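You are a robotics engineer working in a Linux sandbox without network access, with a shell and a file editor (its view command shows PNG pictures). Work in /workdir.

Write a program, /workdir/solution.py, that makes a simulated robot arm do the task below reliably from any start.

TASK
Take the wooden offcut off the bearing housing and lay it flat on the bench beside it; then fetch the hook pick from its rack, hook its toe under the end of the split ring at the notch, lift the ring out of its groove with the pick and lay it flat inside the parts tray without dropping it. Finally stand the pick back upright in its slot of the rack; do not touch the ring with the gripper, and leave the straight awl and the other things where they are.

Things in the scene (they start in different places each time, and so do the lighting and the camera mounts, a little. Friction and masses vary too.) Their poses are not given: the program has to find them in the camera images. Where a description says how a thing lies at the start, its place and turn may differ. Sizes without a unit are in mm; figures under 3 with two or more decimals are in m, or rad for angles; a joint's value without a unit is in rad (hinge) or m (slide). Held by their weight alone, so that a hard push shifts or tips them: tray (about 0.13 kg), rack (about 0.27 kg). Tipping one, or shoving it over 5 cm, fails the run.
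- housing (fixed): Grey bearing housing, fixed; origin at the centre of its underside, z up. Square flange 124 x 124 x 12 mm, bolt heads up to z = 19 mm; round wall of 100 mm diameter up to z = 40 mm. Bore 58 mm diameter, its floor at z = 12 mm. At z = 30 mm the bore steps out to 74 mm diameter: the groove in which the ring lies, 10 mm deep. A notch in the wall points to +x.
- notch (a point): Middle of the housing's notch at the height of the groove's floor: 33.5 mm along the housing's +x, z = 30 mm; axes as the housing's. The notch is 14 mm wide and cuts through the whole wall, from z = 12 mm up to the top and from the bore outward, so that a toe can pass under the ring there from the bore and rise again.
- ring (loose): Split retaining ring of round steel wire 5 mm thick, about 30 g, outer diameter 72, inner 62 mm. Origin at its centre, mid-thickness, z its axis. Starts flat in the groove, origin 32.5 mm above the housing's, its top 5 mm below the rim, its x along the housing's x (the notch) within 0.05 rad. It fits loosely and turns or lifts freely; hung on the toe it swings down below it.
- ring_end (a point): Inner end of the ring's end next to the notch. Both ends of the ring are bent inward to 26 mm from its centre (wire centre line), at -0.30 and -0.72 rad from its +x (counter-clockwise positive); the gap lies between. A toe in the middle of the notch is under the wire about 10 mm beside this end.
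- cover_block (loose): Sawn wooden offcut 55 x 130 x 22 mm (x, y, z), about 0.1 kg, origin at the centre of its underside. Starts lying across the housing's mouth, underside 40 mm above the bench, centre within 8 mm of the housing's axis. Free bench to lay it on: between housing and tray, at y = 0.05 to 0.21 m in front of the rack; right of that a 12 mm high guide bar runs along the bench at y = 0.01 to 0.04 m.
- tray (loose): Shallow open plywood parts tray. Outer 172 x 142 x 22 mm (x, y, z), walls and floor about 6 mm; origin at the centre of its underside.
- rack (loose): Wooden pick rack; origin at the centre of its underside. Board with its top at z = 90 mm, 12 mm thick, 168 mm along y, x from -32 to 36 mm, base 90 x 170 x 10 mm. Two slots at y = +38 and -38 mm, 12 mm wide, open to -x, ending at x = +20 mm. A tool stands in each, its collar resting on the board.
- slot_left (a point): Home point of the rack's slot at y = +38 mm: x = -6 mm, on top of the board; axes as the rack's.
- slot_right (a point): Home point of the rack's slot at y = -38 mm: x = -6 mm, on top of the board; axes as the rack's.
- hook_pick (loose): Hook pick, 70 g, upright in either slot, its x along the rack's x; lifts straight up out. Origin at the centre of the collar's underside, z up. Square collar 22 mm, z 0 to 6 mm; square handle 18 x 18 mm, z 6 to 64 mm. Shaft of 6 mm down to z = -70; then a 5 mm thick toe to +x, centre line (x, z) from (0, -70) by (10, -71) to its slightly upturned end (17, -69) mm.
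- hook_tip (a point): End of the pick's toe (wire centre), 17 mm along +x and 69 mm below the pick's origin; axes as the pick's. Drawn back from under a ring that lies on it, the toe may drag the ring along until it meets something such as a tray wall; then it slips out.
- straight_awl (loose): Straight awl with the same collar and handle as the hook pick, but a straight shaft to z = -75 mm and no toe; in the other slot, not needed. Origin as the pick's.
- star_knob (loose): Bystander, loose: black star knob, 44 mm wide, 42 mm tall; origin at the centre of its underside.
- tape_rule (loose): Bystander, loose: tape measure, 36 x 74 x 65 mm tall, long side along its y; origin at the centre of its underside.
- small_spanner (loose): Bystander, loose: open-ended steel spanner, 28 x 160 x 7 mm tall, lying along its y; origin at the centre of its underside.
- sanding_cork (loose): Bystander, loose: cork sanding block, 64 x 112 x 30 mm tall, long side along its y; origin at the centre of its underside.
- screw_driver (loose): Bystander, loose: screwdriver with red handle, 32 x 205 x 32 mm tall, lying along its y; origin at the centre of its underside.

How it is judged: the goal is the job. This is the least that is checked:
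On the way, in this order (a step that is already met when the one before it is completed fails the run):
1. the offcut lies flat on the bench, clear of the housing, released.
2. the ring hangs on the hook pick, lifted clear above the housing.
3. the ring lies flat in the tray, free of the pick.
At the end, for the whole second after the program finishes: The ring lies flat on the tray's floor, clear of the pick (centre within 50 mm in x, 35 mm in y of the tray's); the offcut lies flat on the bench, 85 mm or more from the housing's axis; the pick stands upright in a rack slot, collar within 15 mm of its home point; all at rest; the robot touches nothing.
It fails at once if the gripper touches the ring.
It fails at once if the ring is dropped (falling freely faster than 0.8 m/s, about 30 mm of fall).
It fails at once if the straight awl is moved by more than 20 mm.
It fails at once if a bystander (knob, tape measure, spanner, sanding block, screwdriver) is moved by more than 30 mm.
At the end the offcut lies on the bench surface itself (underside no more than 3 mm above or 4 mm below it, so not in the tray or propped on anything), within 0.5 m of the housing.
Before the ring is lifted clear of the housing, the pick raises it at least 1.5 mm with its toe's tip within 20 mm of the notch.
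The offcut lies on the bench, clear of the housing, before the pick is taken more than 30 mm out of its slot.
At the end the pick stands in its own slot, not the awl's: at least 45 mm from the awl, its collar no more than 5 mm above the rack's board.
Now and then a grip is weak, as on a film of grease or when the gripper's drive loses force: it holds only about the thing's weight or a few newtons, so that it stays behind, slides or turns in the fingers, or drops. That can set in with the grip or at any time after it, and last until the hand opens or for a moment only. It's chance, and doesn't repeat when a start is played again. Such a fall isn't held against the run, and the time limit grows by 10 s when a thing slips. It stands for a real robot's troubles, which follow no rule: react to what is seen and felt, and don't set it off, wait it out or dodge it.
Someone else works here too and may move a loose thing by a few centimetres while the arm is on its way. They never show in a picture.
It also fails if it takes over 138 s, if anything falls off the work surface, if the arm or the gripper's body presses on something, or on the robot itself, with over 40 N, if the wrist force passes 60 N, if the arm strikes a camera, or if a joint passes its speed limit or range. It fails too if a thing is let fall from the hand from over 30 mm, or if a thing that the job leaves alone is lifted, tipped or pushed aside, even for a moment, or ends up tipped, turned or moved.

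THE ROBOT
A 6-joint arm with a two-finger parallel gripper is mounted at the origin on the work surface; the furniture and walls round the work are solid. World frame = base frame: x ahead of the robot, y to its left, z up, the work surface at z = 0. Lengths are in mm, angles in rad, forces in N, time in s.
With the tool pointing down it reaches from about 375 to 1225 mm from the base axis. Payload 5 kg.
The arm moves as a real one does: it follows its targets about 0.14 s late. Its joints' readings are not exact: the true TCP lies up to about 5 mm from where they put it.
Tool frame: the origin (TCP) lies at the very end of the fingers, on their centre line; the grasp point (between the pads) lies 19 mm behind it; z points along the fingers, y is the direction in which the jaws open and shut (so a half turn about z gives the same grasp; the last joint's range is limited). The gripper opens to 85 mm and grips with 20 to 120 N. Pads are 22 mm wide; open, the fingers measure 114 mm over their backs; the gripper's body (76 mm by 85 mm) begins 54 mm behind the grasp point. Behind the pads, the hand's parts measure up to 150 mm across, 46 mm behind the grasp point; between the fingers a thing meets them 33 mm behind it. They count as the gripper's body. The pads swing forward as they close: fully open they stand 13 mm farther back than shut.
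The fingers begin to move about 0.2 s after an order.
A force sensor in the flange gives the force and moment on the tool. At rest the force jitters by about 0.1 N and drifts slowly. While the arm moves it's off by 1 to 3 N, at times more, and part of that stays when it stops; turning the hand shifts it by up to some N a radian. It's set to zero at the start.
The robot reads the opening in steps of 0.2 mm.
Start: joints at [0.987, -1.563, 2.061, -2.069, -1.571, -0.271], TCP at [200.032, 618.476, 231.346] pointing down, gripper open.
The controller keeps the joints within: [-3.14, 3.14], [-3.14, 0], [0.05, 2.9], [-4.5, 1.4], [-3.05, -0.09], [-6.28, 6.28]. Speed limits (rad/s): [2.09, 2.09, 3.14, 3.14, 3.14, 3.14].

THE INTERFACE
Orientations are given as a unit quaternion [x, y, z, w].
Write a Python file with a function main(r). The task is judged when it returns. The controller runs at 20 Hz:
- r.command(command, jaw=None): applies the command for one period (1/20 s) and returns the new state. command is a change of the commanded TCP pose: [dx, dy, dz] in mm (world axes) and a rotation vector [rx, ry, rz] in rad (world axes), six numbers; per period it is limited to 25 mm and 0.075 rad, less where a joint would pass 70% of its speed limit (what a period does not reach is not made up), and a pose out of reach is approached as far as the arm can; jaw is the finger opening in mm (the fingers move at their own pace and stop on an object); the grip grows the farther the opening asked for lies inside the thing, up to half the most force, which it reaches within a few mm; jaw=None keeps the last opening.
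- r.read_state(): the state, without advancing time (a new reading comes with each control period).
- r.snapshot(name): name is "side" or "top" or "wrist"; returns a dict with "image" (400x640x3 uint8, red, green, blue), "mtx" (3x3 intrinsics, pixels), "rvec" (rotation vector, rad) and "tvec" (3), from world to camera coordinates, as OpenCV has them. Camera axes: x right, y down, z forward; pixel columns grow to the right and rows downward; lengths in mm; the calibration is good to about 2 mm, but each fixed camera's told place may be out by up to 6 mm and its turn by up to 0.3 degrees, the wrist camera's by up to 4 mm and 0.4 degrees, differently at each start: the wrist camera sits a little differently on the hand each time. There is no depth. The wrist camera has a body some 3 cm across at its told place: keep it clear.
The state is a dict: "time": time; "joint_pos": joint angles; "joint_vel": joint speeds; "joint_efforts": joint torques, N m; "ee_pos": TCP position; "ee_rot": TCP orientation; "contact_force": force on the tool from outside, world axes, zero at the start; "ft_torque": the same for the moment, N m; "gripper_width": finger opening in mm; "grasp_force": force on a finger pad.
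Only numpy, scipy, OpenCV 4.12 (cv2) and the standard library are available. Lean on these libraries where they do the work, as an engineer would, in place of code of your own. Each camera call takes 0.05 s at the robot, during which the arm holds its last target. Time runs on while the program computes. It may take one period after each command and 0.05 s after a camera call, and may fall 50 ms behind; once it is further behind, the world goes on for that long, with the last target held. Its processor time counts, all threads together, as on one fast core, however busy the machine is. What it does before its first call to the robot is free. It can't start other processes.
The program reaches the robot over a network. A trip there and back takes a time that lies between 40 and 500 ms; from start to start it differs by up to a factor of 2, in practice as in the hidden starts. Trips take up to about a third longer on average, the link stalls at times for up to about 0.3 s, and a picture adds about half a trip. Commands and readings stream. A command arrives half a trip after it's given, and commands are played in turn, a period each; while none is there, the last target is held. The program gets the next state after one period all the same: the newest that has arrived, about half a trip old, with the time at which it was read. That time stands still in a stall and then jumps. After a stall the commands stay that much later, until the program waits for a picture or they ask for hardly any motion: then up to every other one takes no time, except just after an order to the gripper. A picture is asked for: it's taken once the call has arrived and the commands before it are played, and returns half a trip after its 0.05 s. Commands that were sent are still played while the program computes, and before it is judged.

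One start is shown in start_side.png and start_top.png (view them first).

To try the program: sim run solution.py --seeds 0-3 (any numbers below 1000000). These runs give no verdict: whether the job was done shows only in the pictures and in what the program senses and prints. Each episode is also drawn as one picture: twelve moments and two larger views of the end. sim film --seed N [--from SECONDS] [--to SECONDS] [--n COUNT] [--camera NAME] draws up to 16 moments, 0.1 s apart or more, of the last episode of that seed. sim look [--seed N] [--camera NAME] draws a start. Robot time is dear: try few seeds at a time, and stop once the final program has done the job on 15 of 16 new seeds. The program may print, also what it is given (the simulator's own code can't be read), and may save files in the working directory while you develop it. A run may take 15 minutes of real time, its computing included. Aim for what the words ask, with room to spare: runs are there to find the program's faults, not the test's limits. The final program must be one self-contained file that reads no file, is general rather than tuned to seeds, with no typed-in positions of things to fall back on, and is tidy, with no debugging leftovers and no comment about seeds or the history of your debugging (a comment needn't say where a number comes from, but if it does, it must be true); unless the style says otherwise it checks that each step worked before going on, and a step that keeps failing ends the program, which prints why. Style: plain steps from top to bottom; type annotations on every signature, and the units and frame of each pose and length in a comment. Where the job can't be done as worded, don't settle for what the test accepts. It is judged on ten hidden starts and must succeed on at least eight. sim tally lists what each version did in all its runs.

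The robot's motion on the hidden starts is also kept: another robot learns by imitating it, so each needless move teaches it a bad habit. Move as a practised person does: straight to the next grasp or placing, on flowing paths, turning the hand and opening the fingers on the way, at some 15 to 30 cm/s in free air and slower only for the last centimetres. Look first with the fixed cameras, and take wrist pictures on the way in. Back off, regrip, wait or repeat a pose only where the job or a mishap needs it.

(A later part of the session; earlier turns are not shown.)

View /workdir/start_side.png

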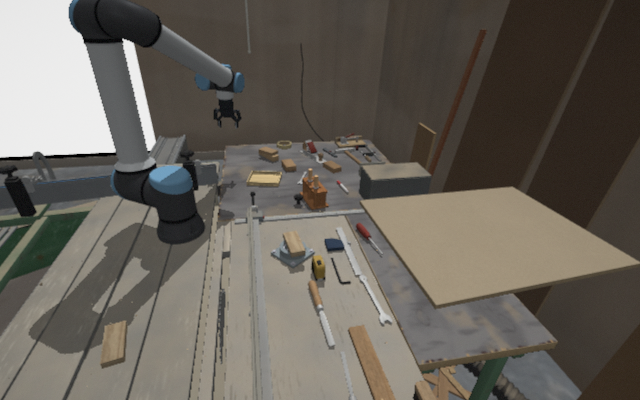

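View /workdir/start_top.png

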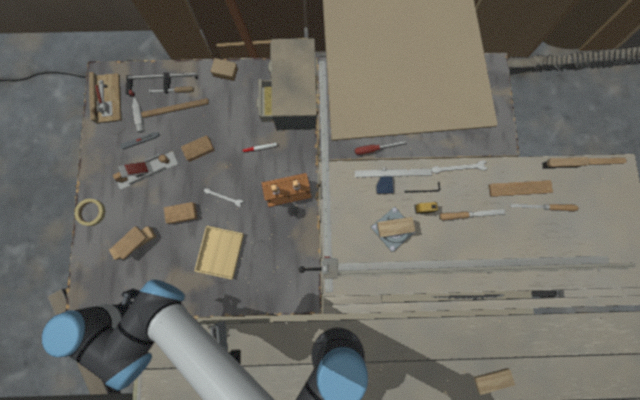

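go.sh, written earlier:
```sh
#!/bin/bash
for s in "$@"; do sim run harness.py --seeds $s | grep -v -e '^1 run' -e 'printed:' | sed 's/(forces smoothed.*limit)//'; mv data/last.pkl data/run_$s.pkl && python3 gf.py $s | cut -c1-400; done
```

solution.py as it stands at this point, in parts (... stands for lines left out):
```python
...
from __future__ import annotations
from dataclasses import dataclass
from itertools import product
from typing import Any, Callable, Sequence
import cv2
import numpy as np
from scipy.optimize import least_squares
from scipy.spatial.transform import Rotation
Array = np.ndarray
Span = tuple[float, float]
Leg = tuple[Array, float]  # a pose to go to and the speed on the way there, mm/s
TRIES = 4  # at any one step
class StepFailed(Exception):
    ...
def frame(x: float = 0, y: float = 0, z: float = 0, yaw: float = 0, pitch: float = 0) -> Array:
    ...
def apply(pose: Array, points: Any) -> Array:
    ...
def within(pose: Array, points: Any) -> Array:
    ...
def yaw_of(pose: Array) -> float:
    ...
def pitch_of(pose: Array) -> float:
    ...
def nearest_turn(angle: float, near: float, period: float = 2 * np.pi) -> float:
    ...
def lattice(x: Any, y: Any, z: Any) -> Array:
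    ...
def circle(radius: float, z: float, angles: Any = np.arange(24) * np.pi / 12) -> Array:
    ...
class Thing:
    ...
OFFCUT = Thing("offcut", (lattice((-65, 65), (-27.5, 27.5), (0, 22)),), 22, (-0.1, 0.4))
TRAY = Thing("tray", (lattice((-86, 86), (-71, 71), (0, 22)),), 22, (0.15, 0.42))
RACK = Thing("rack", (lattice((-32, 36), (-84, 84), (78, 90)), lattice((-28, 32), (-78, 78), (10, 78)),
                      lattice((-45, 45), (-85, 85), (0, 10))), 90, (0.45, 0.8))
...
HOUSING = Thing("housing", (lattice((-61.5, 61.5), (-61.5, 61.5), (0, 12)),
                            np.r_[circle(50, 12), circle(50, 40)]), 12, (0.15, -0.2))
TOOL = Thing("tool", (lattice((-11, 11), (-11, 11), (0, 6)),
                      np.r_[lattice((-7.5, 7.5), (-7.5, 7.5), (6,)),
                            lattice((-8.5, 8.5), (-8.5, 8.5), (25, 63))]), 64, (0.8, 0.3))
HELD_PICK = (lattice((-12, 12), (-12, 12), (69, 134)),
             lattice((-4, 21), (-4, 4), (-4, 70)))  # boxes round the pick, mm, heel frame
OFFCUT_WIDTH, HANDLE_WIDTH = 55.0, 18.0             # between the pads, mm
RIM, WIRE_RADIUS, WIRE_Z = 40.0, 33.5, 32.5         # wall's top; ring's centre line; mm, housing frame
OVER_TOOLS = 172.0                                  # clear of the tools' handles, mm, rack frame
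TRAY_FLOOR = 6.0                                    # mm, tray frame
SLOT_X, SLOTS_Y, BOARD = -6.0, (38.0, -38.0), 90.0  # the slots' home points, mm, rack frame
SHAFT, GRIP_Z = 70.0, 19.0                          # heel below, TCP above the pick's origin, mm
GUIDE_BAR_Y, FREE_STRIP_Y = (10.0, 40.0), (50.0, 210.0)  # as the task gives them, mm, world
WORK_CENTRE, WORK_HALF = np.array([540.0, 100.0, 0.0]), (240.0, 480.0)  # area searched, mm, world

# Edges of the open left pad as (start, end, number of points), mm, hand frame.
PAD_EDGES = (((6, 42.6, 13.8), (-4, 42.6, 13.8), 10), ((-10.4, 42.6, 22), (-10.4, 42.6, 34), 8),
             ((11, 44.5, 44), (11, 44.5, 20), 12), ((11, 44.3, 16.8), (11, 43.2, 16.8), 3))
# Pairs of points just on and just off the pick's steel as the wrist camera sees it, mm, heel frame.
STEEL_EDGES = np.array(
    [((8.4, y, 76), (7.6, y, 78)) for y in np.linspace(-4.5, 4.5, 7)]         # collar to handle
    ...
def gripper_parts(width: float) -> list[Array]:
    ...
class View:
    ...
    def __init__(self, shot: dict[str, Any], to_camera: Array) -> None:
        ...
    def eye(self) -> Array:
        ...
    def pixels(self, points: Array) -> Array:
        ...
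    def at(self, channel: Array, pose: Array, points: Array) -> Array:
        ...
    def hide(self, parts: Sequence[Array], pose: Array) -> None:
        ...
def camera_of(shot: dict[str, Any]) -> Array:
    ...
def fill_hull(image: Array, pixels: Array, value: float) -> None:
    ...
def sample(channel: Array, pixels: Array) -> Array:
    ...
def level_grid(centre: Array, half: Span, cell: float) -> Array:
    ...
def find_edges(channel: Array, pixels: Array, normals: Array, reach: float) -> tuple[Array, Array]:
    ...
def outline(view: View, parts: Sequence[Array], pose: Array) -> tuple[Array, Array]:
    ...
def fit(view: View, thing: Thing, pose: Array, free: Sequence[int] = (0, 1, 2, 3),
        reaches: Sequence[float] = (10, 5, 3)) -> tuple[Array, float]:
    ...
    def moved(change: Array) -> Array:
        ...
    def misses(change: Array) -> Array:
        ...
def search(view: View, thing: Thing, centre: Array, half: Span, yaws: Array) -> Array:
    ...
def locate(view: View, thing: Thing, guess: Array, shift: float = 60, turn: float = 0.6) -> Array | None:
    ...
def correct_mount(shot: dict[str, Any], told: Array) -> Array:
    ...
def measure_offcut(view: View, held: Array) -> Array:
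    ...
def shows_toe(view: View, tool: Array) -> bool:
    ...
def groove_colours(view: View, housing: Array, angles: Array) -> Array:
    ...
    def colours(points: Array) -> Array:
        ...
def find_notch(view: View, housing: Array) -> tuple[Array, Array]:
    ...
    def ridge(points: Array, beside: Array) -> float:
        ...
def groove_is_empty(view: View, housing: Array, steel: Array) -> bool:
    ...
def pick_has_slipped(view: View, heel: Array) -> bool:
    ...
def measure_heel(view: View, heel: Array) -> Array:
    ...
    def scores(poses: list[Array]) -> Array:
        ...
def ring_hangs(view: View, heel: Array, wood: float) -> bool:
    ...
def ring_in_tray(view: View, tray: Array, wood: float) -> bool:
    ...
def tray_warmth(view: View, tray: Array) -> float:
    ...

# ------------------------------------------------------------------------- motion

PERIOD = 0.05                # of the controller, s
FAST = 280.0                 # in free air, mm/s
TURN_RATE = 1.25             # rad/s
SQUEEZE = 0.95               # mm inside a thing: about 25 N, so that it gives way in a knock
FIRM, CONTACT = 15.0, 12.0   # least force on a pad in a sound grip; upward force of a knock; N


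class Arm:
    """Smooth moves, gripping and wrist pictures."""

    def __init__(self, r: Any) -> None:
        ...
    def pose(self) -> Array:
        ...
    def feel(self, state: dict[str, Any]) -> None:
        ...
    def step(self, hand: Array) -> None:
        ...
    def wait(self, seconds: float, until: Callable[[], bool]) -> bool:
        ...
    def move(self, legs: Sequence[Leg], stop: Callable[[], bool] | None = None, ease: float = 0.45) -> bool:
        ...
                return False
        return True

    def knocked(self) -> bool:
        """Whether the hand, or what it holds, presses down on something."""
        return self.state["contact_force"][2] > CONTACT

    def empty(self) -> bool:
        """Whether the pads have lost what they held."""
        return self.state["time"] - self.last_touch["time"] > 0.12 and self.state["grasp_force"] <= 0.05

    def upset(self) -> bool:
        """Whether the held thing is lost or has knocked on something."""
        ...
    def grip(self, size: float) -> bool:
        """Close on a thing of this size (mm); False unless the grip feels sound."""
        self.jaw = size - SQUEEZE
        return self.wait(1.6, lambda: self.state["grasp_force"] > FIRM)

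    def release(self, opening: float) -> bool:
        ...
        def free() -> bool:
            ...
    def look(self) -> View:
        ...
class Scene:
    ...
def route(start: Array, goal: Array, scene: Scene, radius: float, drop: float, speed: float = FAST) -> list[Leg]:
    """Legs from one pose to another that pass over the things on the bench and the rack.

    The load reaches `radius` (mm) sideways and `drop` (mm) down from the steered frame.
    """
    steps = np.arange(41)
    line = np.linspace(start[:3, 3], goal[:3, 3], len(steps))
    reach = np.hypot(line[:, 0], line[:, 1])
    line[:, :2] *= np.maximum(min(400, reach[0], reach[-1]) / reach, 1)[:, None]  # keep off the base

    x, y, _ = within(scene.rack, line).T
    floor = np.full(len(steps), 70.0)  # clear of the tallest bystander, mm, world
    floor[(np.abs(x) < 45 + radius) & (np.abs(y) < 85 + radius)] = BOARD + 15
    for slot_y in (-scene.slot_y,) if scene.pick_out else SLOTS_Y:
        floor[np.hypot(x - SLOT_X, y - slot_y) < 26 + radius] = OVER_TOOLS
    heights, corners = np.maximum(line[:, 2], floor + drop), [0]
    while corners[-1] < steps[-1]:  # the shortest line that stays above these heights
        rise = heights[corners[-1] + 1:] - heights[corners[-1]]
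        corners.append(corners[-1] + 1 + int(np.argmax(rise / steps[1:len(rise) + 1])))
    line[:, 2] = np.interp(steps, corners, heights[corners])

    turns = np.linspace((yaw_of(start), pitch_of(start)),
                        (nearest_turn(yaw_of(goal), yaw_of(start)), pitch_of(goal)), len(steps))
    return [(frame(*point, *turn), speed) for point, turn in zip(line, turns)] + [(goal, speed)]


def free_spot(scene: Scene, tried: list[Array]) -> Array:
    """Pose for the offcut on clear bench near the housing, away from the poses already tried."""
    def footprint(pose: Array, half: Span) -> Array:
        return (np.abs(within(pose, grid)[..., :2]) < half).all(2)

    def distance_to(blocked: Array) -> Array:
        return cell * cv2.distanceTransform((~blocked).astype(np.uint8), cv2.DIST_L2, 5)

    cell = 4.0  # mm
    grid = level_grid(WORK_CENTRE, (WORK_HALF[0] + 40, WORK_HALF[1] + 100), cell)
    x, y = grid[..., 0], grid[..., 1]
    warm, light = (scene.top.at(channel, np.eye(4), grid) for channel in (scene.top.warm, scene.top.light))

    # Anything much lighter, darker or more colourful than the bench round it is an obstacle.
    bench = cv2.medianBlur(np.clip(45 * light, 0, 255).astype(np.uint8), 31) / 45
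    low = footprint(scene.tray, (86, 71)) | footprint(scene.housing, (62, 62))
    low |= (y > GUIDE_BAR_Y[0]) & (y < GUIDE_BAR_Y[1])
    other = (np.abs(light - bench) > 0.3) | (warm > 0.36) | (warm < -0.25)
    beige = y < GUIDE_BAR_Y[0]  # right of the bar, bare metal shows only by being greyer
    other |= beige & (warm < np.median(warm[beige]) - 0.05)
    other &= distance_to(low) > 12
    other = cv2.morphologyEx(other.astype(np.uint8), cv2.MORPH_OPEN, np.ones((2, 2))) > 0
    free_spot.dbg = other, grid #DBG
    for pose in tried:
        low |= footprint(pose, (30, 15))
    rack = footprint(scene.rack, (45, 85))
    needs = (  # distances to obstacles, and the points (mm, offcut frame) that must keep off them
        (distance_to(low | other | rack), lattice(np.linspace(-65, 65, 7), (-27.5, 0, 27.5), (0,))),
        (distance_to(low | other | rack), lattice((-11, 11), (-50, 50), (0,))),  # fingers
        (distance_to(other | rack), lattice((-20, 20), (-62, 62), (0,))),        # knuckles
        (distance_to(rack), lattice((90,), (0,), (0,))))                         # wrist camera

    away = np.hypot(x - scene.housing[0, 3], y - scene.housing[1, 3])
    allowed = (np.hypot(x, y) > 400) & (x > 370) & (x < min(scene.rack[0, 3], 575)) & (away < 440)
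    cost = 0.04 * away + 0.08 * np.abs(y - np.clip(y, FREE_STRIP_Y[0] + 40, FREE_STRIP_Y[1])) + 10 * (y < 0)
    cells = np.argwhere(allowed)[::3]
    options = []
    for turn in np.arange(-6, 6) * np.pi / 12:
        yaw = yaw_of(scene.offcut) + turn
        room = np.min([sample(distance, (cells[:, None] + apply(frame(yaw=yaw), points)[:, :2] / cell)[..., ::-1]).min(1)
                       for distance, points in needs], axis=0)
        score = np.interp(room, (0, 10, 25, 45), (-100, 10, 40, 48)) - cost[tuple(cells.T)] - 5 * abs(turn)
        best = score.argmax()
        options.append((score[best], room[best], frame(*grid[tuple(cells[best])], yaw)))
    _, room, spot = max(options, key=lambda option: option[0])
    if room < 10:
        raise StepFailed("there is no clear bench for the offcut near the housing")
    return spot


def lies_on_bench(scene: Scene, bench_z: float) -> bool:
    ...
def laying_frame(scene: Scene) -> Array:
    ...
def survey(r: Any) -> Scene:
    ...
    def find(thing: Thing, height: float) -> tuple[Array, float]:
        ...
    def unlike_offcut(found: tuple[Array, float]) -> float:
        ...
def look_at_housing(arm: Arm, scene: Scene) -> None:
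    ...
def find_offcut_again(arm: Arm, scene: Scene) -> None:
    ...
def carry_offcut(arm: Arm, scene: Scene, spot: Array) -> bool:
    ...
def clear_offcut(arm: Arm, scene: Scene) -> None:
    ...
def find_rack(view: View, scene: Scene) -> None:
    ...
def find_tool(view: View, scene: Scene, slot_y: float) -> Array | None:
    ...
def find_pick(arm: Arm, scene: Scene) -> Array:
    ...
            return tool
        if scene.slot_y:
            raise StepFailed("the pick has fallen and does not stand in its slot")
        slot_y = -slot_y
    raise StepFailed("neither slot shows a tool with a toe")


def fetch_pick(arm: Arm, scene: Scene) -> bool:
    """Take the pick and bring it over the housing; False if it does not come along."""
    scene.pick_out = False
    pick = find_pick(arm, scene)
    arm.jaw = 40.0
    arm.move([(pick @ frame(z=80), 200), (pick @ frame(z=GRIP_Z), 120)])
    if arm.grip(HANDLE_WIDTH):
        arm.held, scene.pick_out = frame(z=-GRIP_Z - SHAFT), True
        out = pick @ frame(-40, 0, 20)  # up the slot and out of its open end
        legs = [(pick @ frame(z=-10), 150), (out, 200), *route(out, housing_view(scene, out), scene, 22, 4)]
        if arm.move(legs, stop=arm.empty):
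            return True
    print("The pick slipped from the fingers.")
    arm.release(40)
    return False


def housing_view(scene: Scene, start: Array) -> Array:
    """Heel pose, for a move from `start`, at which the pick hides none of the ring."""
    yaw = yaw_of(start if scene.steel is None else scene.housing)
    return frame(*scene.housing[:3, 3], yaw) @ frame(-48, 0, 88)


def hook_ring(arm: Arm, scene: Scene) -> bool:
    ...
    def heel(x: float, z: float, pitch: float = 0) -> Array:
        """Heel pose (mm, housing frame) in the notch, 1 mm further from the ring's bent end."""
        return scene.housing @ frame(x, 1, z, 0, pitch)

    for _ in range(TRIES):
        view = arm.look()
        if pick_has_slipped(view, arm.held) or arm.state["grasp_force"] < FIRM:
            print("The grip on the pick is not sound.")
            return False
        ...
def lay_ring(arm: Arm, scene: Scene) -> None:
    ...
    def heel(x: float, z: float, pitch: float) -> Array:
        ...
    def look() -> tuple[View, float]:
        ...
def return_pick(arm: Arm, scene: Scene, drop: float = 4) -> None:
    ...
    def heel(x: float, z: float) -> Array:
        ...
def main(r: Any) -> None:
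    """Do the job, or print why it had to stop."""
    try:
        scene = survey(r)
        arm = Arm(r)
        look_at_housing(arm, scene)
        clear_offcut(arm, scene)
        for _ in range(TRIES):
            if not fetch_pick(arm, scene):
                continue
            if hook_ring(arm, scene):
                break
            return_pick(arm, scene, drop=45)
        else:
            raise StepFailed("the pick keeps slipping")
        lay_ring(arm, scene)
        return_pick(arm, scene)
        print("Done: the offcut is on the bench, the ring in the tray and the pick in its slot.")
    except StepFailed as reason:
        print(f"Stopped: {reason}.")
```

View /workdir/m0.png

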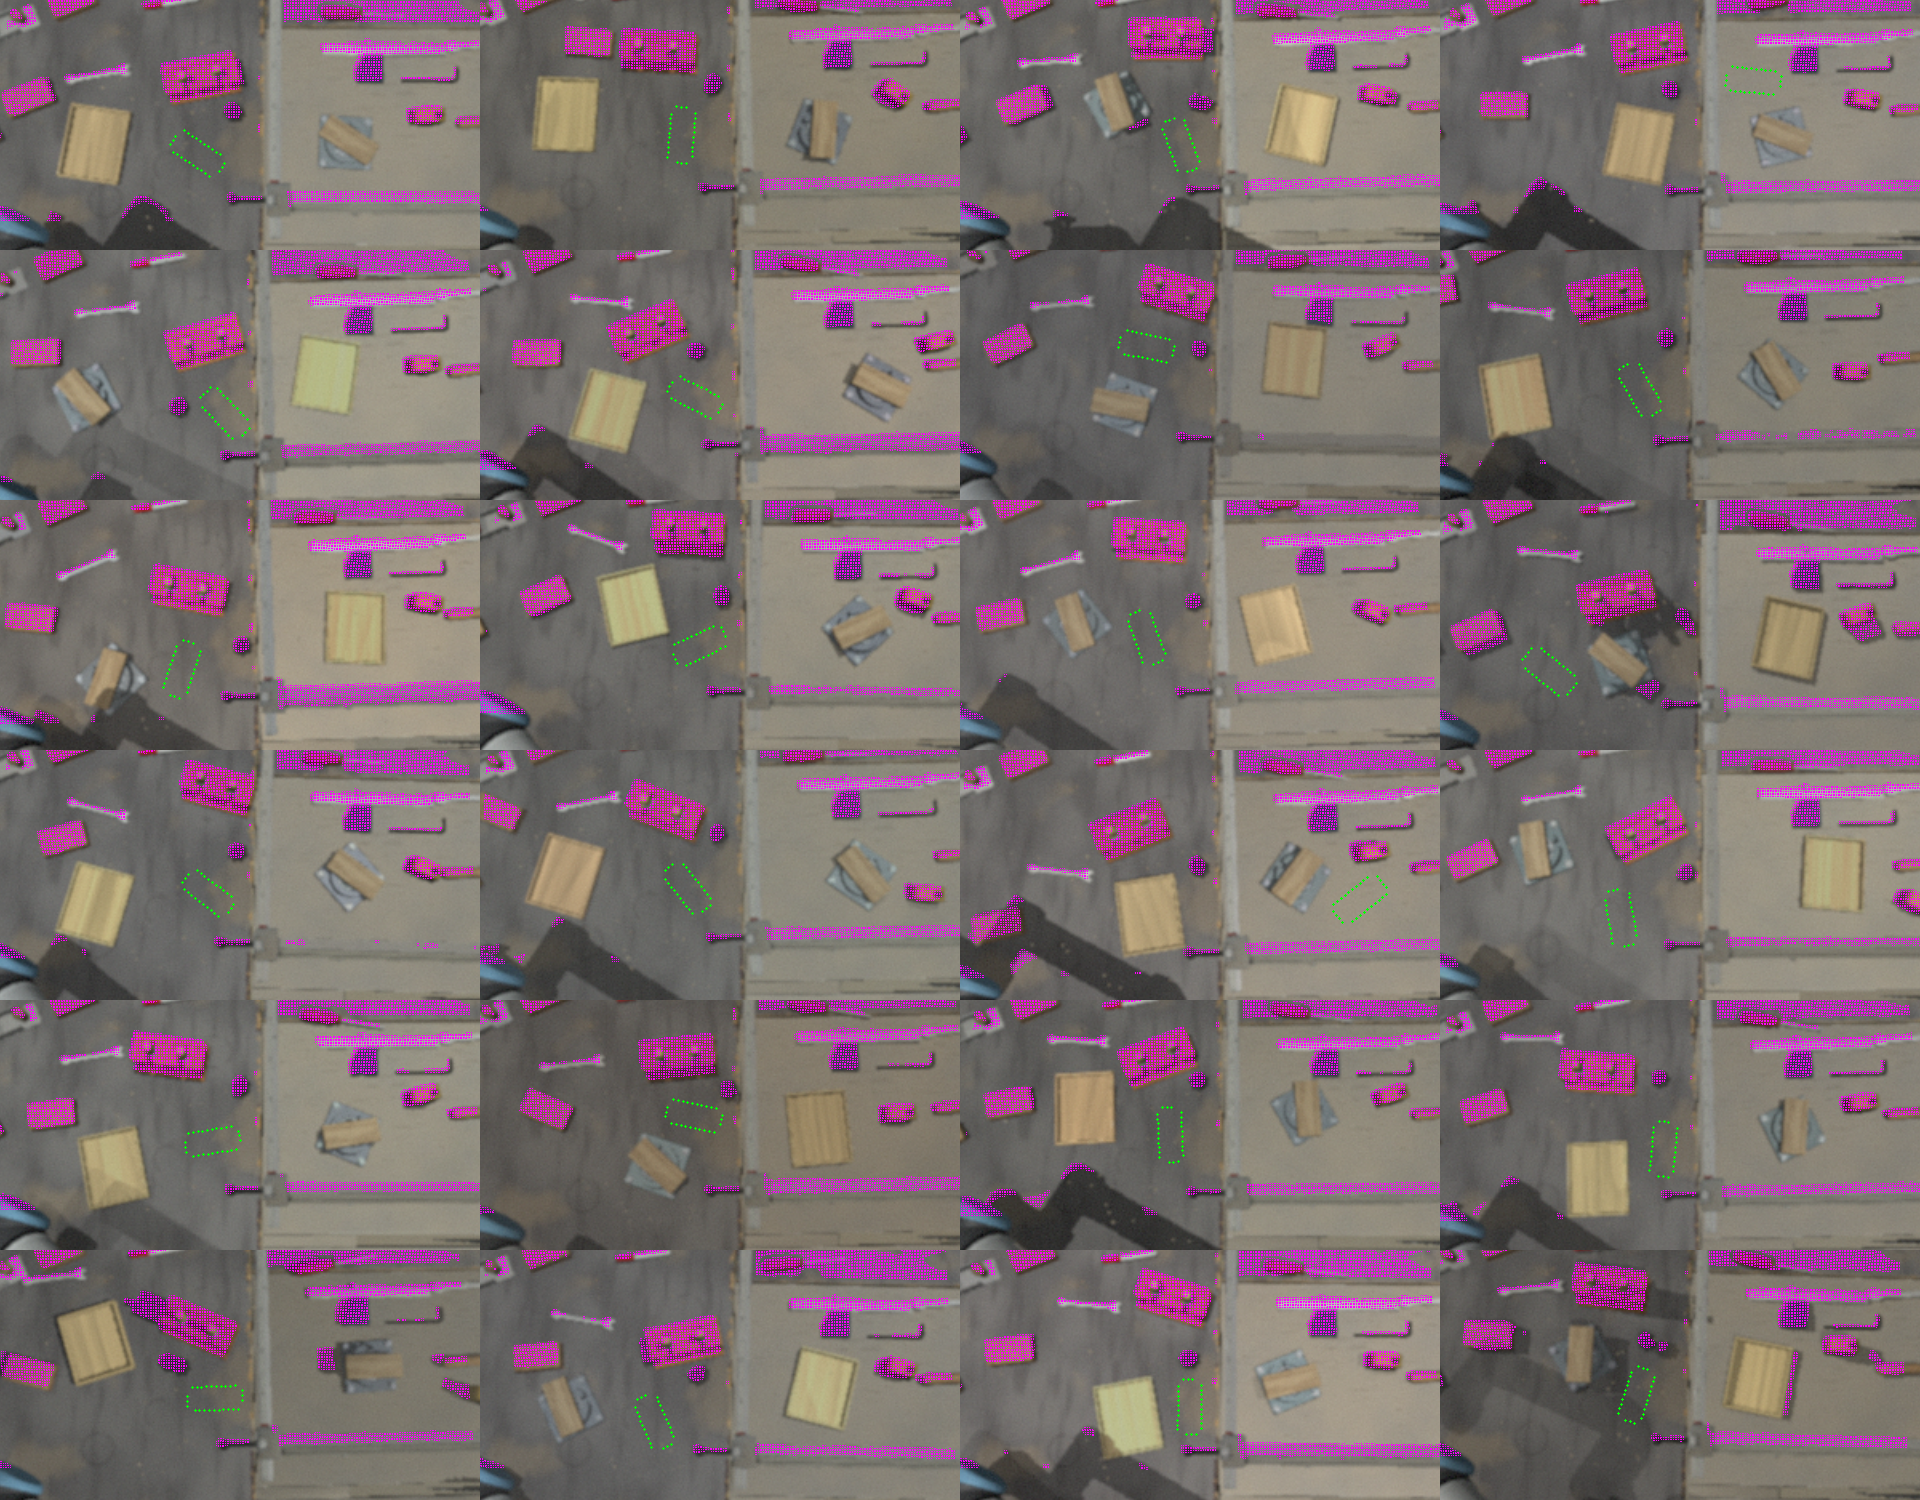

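```bash
cd /workdir; python3 - <<'E'
s=open('solution.py').read()
s=s.replace("    free_spot.dbg = other, grid #DBG\n","")
s=s.replace("    other &= distance_to(low) > 12\n","    other &= distance_to(low) > 12\n    other |= (x < FENCE[0]) & (y < FENCE[1])\n")
s=s.replace("WORK_CENTRE, WORK_HALF =","FENCE = (335.0, 135.0, 110.0)  # the bench's fixed fence and lever stay below these x, y, z, mm, world\nWORK_CENTRE, WORK_HALF =")
s=s.replace("""    floor[(np.abs(x) < 45""","""    floor[(line[:, 0] < FENCE[0] + radius) & (line[:, 1] < FENCE[1] + radius)] = FENCE[2]
    floor[(np.abs(x) < 45""")
open('solution.py','w').write(s)
E
cat > fault.txt <<'E'
z=st['ee_pos'][2]
if jaw is not None and 53<jaw<55 and not s.f.get('a'):
    if st['grasp_force']>15 or s.f.get('n'): s.f['n']=s.f.get('n',0)+1
    if s.f.get('n',0)>22: jaw=57.0
elif s.f.get('n') and jaw>60: s.f['a']=1
if jaw is not None and 16<jaw<18 and not s.f.get('b'):
    if st['grasp_force']>15 or s.f.get('m'): s.f['m']=s.f.get('m',0)+1; jaw=19.0
elif s.f.get('m') and jaw>30: s.f['b']=1
E
./go.sh 17 18
```

```text
seed 17: ran (47.15 s, 0.66 s of it while the program computed)
  peaks : {'wrist_N': 5.0, 'joint_speed': 0.49}
    [3.4] free_spot [484.0, 164.0, 0.0, 47.1, 0.0]
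       offcut in hand 0.9322033898305084 [ 1.21770735e-01 -8.52651283e-14 -2.30042572e+00] -0.017854098823759792
    The offcut slipped or met something; looking for it.
    [8.4] find_offcut_again [491.7, 156.4, 0.9, 46.8, 1.0]
    The pick slipped from the fingers.
    The grip on the pick is not sound.
    [29.8] find_notch ([371.0, 246.2, 1.3, -19.8, -0.0], [0.066, -0.083])
    Done: the offcut is on the bench, the ring in the tray and the pick in its slot.
seed 17 drawn, picture: /workdir/pics/film_47_17.png
17 0.94:0.0/85.4 4.95:23.1/54.6 6.83:0.0/57.0 12.72:28.4/17.6 13.21:0.0/18.7 16.66:11.4/17.8 16.70:28.7/17.6 16.96:18.6/17.8 17.02:14.1/17.8 23.38:0.0/22.6 27.41:27.8/17.6 44.48:0.0/21.3
seed 18: ran (39.63 s, 0.53 s of it while the program computed)
  peaks : {'wrist_N': 3.98, 'joint_speed': 0.44}; upsets: ['tray was moved 35 mm at 28.2 s']
    [5.1] free_spot [448.0, 172.0, 0.0, 2.0, 0.0]
    The offcut slipped or met something; looking for it.
    [10.2] find_offcut_again [461.2, 100.5, 1.7, 2.5, 0.6]
    The pick slipped from the fingers.
    [20.5] find_notch ([502.1, -148.4, 0.9, -62.3, -0.0], [0.026, -0.016])
    Done: the offcut is on the bench, the ring in the tray and the pick in its slot.
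seed 18 drawn, picture: /workdir/pics/film_48_18.png
18 1.04:0.0/85.4 6.72:16.9/54.6 6.77:24.5/54.6 8.37:0.0/56.8 13.64:28.5/17.6 13.90:17.8/17.8 13.95:9.6/17.8 14.19:0.0/18.9 17.74:28.7/17.6 36.88:0.0/22.4
```

```bash
cd /workdir; rm fault.txt; python3 - <<'E'
s=open('solution.py').read()
s=s.replace("FIRM, CONTACT = 15.0, 12.0","FIRM, CONTACT = 20.0, 12.0")
s=s.replace('''    def empty(self)''','''    def weak(self) -> bool:
        """Whether the pads press with less force than a sound grip has."""
        return self.state["grasp_force"] < FIRM

    def empty(self)''')
s=s.replace('lambda: self.state["grasp_force"] > FIRM','lambda: not self.weak()').replace('arm.state["grasp_force"] < FIRM:','arm.weak():')
a=s.index("def fetch_pick");b=s.index("def housing_view")
s=s[:a]+'''def fetch_pick(arm: Arm, scene: Scene) -> bool:
    """Take the pick and bring it over the housing; False if the grip fails on the way."""
    def failing() -> bool:
        return arm.empty() or (arm.weak() and within(scene.rack, arm.pose()[:3, 3])[0] < -50)

    pick = find_pick(arm, scene)
    arm.jaw = 40.0
    arm.move([(pick @ frame(z=80), 200), (pick @ frame(z=GRIP_Z), 120)])
    if not arm.grip(HANDLE_WIDTH):
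        return False
    arm.held, scene.pick_out = frame(z=-GRIP_Z - SHAFT), True
    out = pick @ frame(-40, 0, 20)  # up the slot and out of its open end
    return arm.move([(pick @ frame(z=-10), 150), (out, 200), *route(out, housing_view(scene, out), scene, 22, 4)],
                    stop=failing)


'''+s[b:]
s=s.replace('''            print("The grip on the pick is not sound.")
''','')
s=s.replace('''            if not fetch_pick(arm, scene):
                continue
            if hook_ring(arm, scene):
                break
            return_pick(arm, scene, drop=45)
''','''            if fetch_pick(arm, scene) and hook_ring(arm, scene):
                break
            print("The grip on the pick failed; taking it anew.")
            if scene.pick_out and not arm.empty():
                return_pick(arm, scene, drop=45)
            else:
                arm.release(40)
                scene.pick_out = False
''')
open('solution.py','w').write(s)
E
./go.sh 14 19 20 21 22 23 24 25 26 27
```

```text
seed 14: ran (34.36 s, 0.5 s of it while the program computed)
  peaks : {'wrist_N': 4.58, 'joint_speed': 0.46}
    [4.6] free_spot [424.0, -260.0, 0.0, -53.9, 0.0]
       offcut in hand 1.0 [-0.26003567  0.         -2.20532047] -0.013043371640491236
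    [18.0] find_notch ([480.8, -129.3, 1.0, 53.7, -0.0], [0.018, -0.076])
    Done: the offcut is on the bench, the ring in the tray and the pick in its slot.
seed 14 drawn, picture: /workdir/pics/film_49_14.png
14 0.92:0.0/85.4 6.12:16.9/54.6 6.17:24.5/54.6 9.13:3.4/55.0 9.17:0.0/59.1 14.88:28.7/17.6 31.69:0.0/22.4
seed 19: ran (35.19 s, 0.57 s of it while the program computed)
  peaks : {'wrist_N': 4.41, 'joint_speed': 0.42}
    [4.9] free_spot [432.0, 140.0, 0.0, -6.9, 0.0]
       offcut in hand 0.8828828828828829 [-3.49974095e-01 -2.84217094e-14 -2.76266626e+00] -0.041109052904345834
       offcut in hand 0.8828828828828829 [-3.52498732e-01  2.84217094e-14 -2.72043586e+00] -0.040585907639609425
       offcut in hand 0.8828828828828829 [-0.34370444  0.         -2.74475887] -0.04144571717036015
       offcut in hand 0.717948717948718 [ 1.13381756e+00  2.84217094e-14 -9.77095840e+00] -0.19492349300469217
       offcut in hand 0.8828828828828829 [-0.3461191   0.         -2.74137416] -0.04110702812843138
       offcut in hand 0.5932203389830508 [ 2.20119565e+00  2.84217094e-14 -1.27123133e+01] -0.2597202779383037
    [17.2] find_notch ([463.4, -180.7, 0.9, -65.8, -0.0], [0.06, -0.048])
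    Done: the offcut is on the bench, the ring in the tray and the pick in its slot.
seed 19 drawn, picture: /workdir/pics/film_50_19.png
19 1.01:0.0/85.4 6.54:23.3/54.6 10.33:3.6/55.0 10.38:0.0/60.4 14.07:28.8/17.6 32.47:0.0/24.7
seed 20: ran (42.65 s, 0.48 s of it while the program computed)
  peaks : {'wrist_N': 4.45, 'joint_speed': 0.46}; upsets: ['tray was moved 26 mm at 16.4 s']
    [6.0] free_spot [424.0, 152.0, 0.0, 91.3, 0.0]
       offcut in hand 1.0 [ 3.83000517e-01  5.68434189e-14 -2.63067597e+00] -0.006007282066566778
    [22.4] find_notch ([486.1, -228.9, 1.2, 3.5, -0.0], [0.047, -0.016])
    Done: the offcut is on the bench, the ring in the tray and the pick in its slot.
seed 20 drawn, picture: /workdir/pics/film_51_20.png
20 1.47:0.0/85.4 7.83:4.2/54.8 7.88:24.4/54.6 12.35:0.0/61.5 18.80:24.9/17.6 18.84:28.8/17.6 39.48:0.3/18.3 39.50:0.0/21.3
seed 21: ran (32.97 s, 0.54 s of it while the program computed)
  peaks : {'wrist_N': 4.83, 'joint_speed': 0.45}
    [2.9] free_spot [388.0, 236.0, 0.0, 24.9, 0.0]
       offcut in hand 1.0 [-0.36119538  0.         -2.24795565] -0.013412938983681882
    [14.0] find_notch ([400.5, 436.5, 1.1, -61.1, -0.0], [0.046, -0.005])
    Done: the offcut is on the bench, the ring in the tray and the pick in its slot.
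seed 21 drawn, picture: /workdir/pics/film_52_21.png
21 0.99:0.0/85.4 4.47:24.2/54.6 7.78:0.0/55.9 11.43:0.1/18.3 11.47:28.7/17.6 30.26:0.0/19.1
seed 22: ran (35.58 s, 0.52 s of it while the program computed)
  peaks : {'wrist_N': 5.67, 'joint_speed': 0.42}
    [4.7] free_spot [556.0, 248.0, 0.0, 105.5, 0.0]
       offcut in hand 1.0 [-0.20162771  0.         -2.23239934] -0.007729945443511655
    [18.5] find_notch ([477.6, -115.2, 1.2, 23.1, -0.0], [0.068, -0.072])
    Done: the offcut is on the bench, the ring in the tray and the pick in its slot.
seed 22 drawn, picture: /workdir/pics/film_53_22.png
22 0.93:0.0/85.4 6.32:4.0/54.8 6.37:24.5/54.6 10.25:0.0/60.4 15.89:28.5/17.6 32.93:0.0/23.7
seed 23: ran (34.06 s, 0.52 s of it while the program computed)
  peaks : {'wrist_N': 4.38, 'joint_speed': 0.47}; upsets: ['tray was moved 27 mm at 7.3 s']
    [3.8] free_spot [420.0, 176.0, 0.0, -15.8, 0.0]
       offcut in hand 1.0 [-0.06393141  0.         -2.32853279] -0.013389266936634116
    [15.2] find_notch ([499.9, 309.4, 1.3, -57.6, -0.0], [0.043, -0.073])
    Done: the offcut is on the bench, the ring in the tray and the pick in its slot.
seed 23 drawn, picture: /workdir/pics/film_54_23.png
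23 1.22:0.0/85.4 5.47:0.8/55.5 5.53:24.4/54.6 8.90:0.0/57.0 12.88:24.9/17.6 12.93:28.8/17.6 31.17:0.0/19.1
seed 24: ran (37.93 s, 0.5 s of it while the program computed)
  peaks : {'wrist_N': 4.31, 'joint_speed': 0.45}; upsets: ['tray was moved 35 mm at 2.4 s']
    [5.4] free_spot [440.0, 172.0, 0.0, 100.9, 0.0]
       offcut in hand 0.9739130434782609 [ 0.15978928  0.         -2.43453934] -0.01860502772822693
    [18.8] find_notch ([447.7, -199.1, 0.7, 1.1, -0.0], [0.065, 0.0])
    Done: the offcut is on the bench, the ring in the tray and the pick in its slot.
seed 24 drawn, picture: /workdir/pics/film_55_24.png
24 1.22:0.0/85.4 7.03:3.5/54.8 7.08:24.3/54.6 11.17:0.0/57.0 15.37:27.6/17.6 35.06:0.0/20.0
seed 25: ran (34.01 s, 0.49 s of it while the program computed)
  peaks : {'wrist_N': 5.58, 'joint_speed': 0.48}
    [3.5] free_spot [496.0, 344.0, 0.0, 77.0, 0.0]
       offcut in hand 0.9910714285714286 [-0.25630321  0.         -2.33687917] -0.011337872061497938
    [15.3] find_notch ([352.3, 280.9, 1.9, -19.5, -0.0], [0.058, -0.04])
    Done: the offcut is on the bench, the ring in the tray and the pick in its slot.
seed 25 drawn, picture: /workdir/pics/film_56_25.png
25 1.06:0.0/85.4 5.12:20.7/54.6 5.19:24.4/54.6 8.48:0.0/57.0 12.72:12.8/17.8 12.78:28.8/17.6 31.16:0.3/18.3 31.22:0.0/26.0
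seed 26: ran (34.39 s, 0.47 s of it while the program computed)
  peaks : {'wrist_N': 3.7, 'joint_speed': 0.42}
    [3.5] free_spot [448.0, 148.0, 0.0, 133.7, 0.0]
       offcut in hand 1.0 [ 1.25068024  0.         -2.03790024] -0.008360255013316617
    [15.8] find_notch ([495.2, 321.5, 1.0, 31.5, -0.0], [0.037, -0.084])
    Done: the offcut is on the bench, the ring in the tray and the pick in its slot.
seed 26 drawn, picture: /workdir/pics/film_57_26.png
26 1.01:0.0/85.4 5.13:23.5/54.6 8.42:0.0/60.4 13.36:28.7/17.6 31.57:0.0/23.7
seed 27: ran (39.28 s, 0.49 s of it while the program computed)
  peaks : {'wrist_N': 3.58, 'joint_speed': 0.43}; upsets: ['tray was moved 32 mm at 2.3 s']
    [5.5] free_spot [412.0, 204.0, 0.0, 89.0, 0.0]
       offcut in hand 1.0 [-0.08030837  0.         -2.20131001] -0.008252857976353061
    [18.9] find_notch ([505.7, -109.9, 1.0, -26.1, -0.0], [0.009, 0.047])
    Done: the offcut is on the bench, the ring in the tray and the pick in its slot.
seed 27 drawn, picture: /workdir/pics/film_58_27.png
27 1.34:0.0/85.4 7.22:24.2/54.6 11.42:0.0/57.0 15.58:11.7/17.8 15.65:28.8/17.6 36.30:0.0/21.3
```

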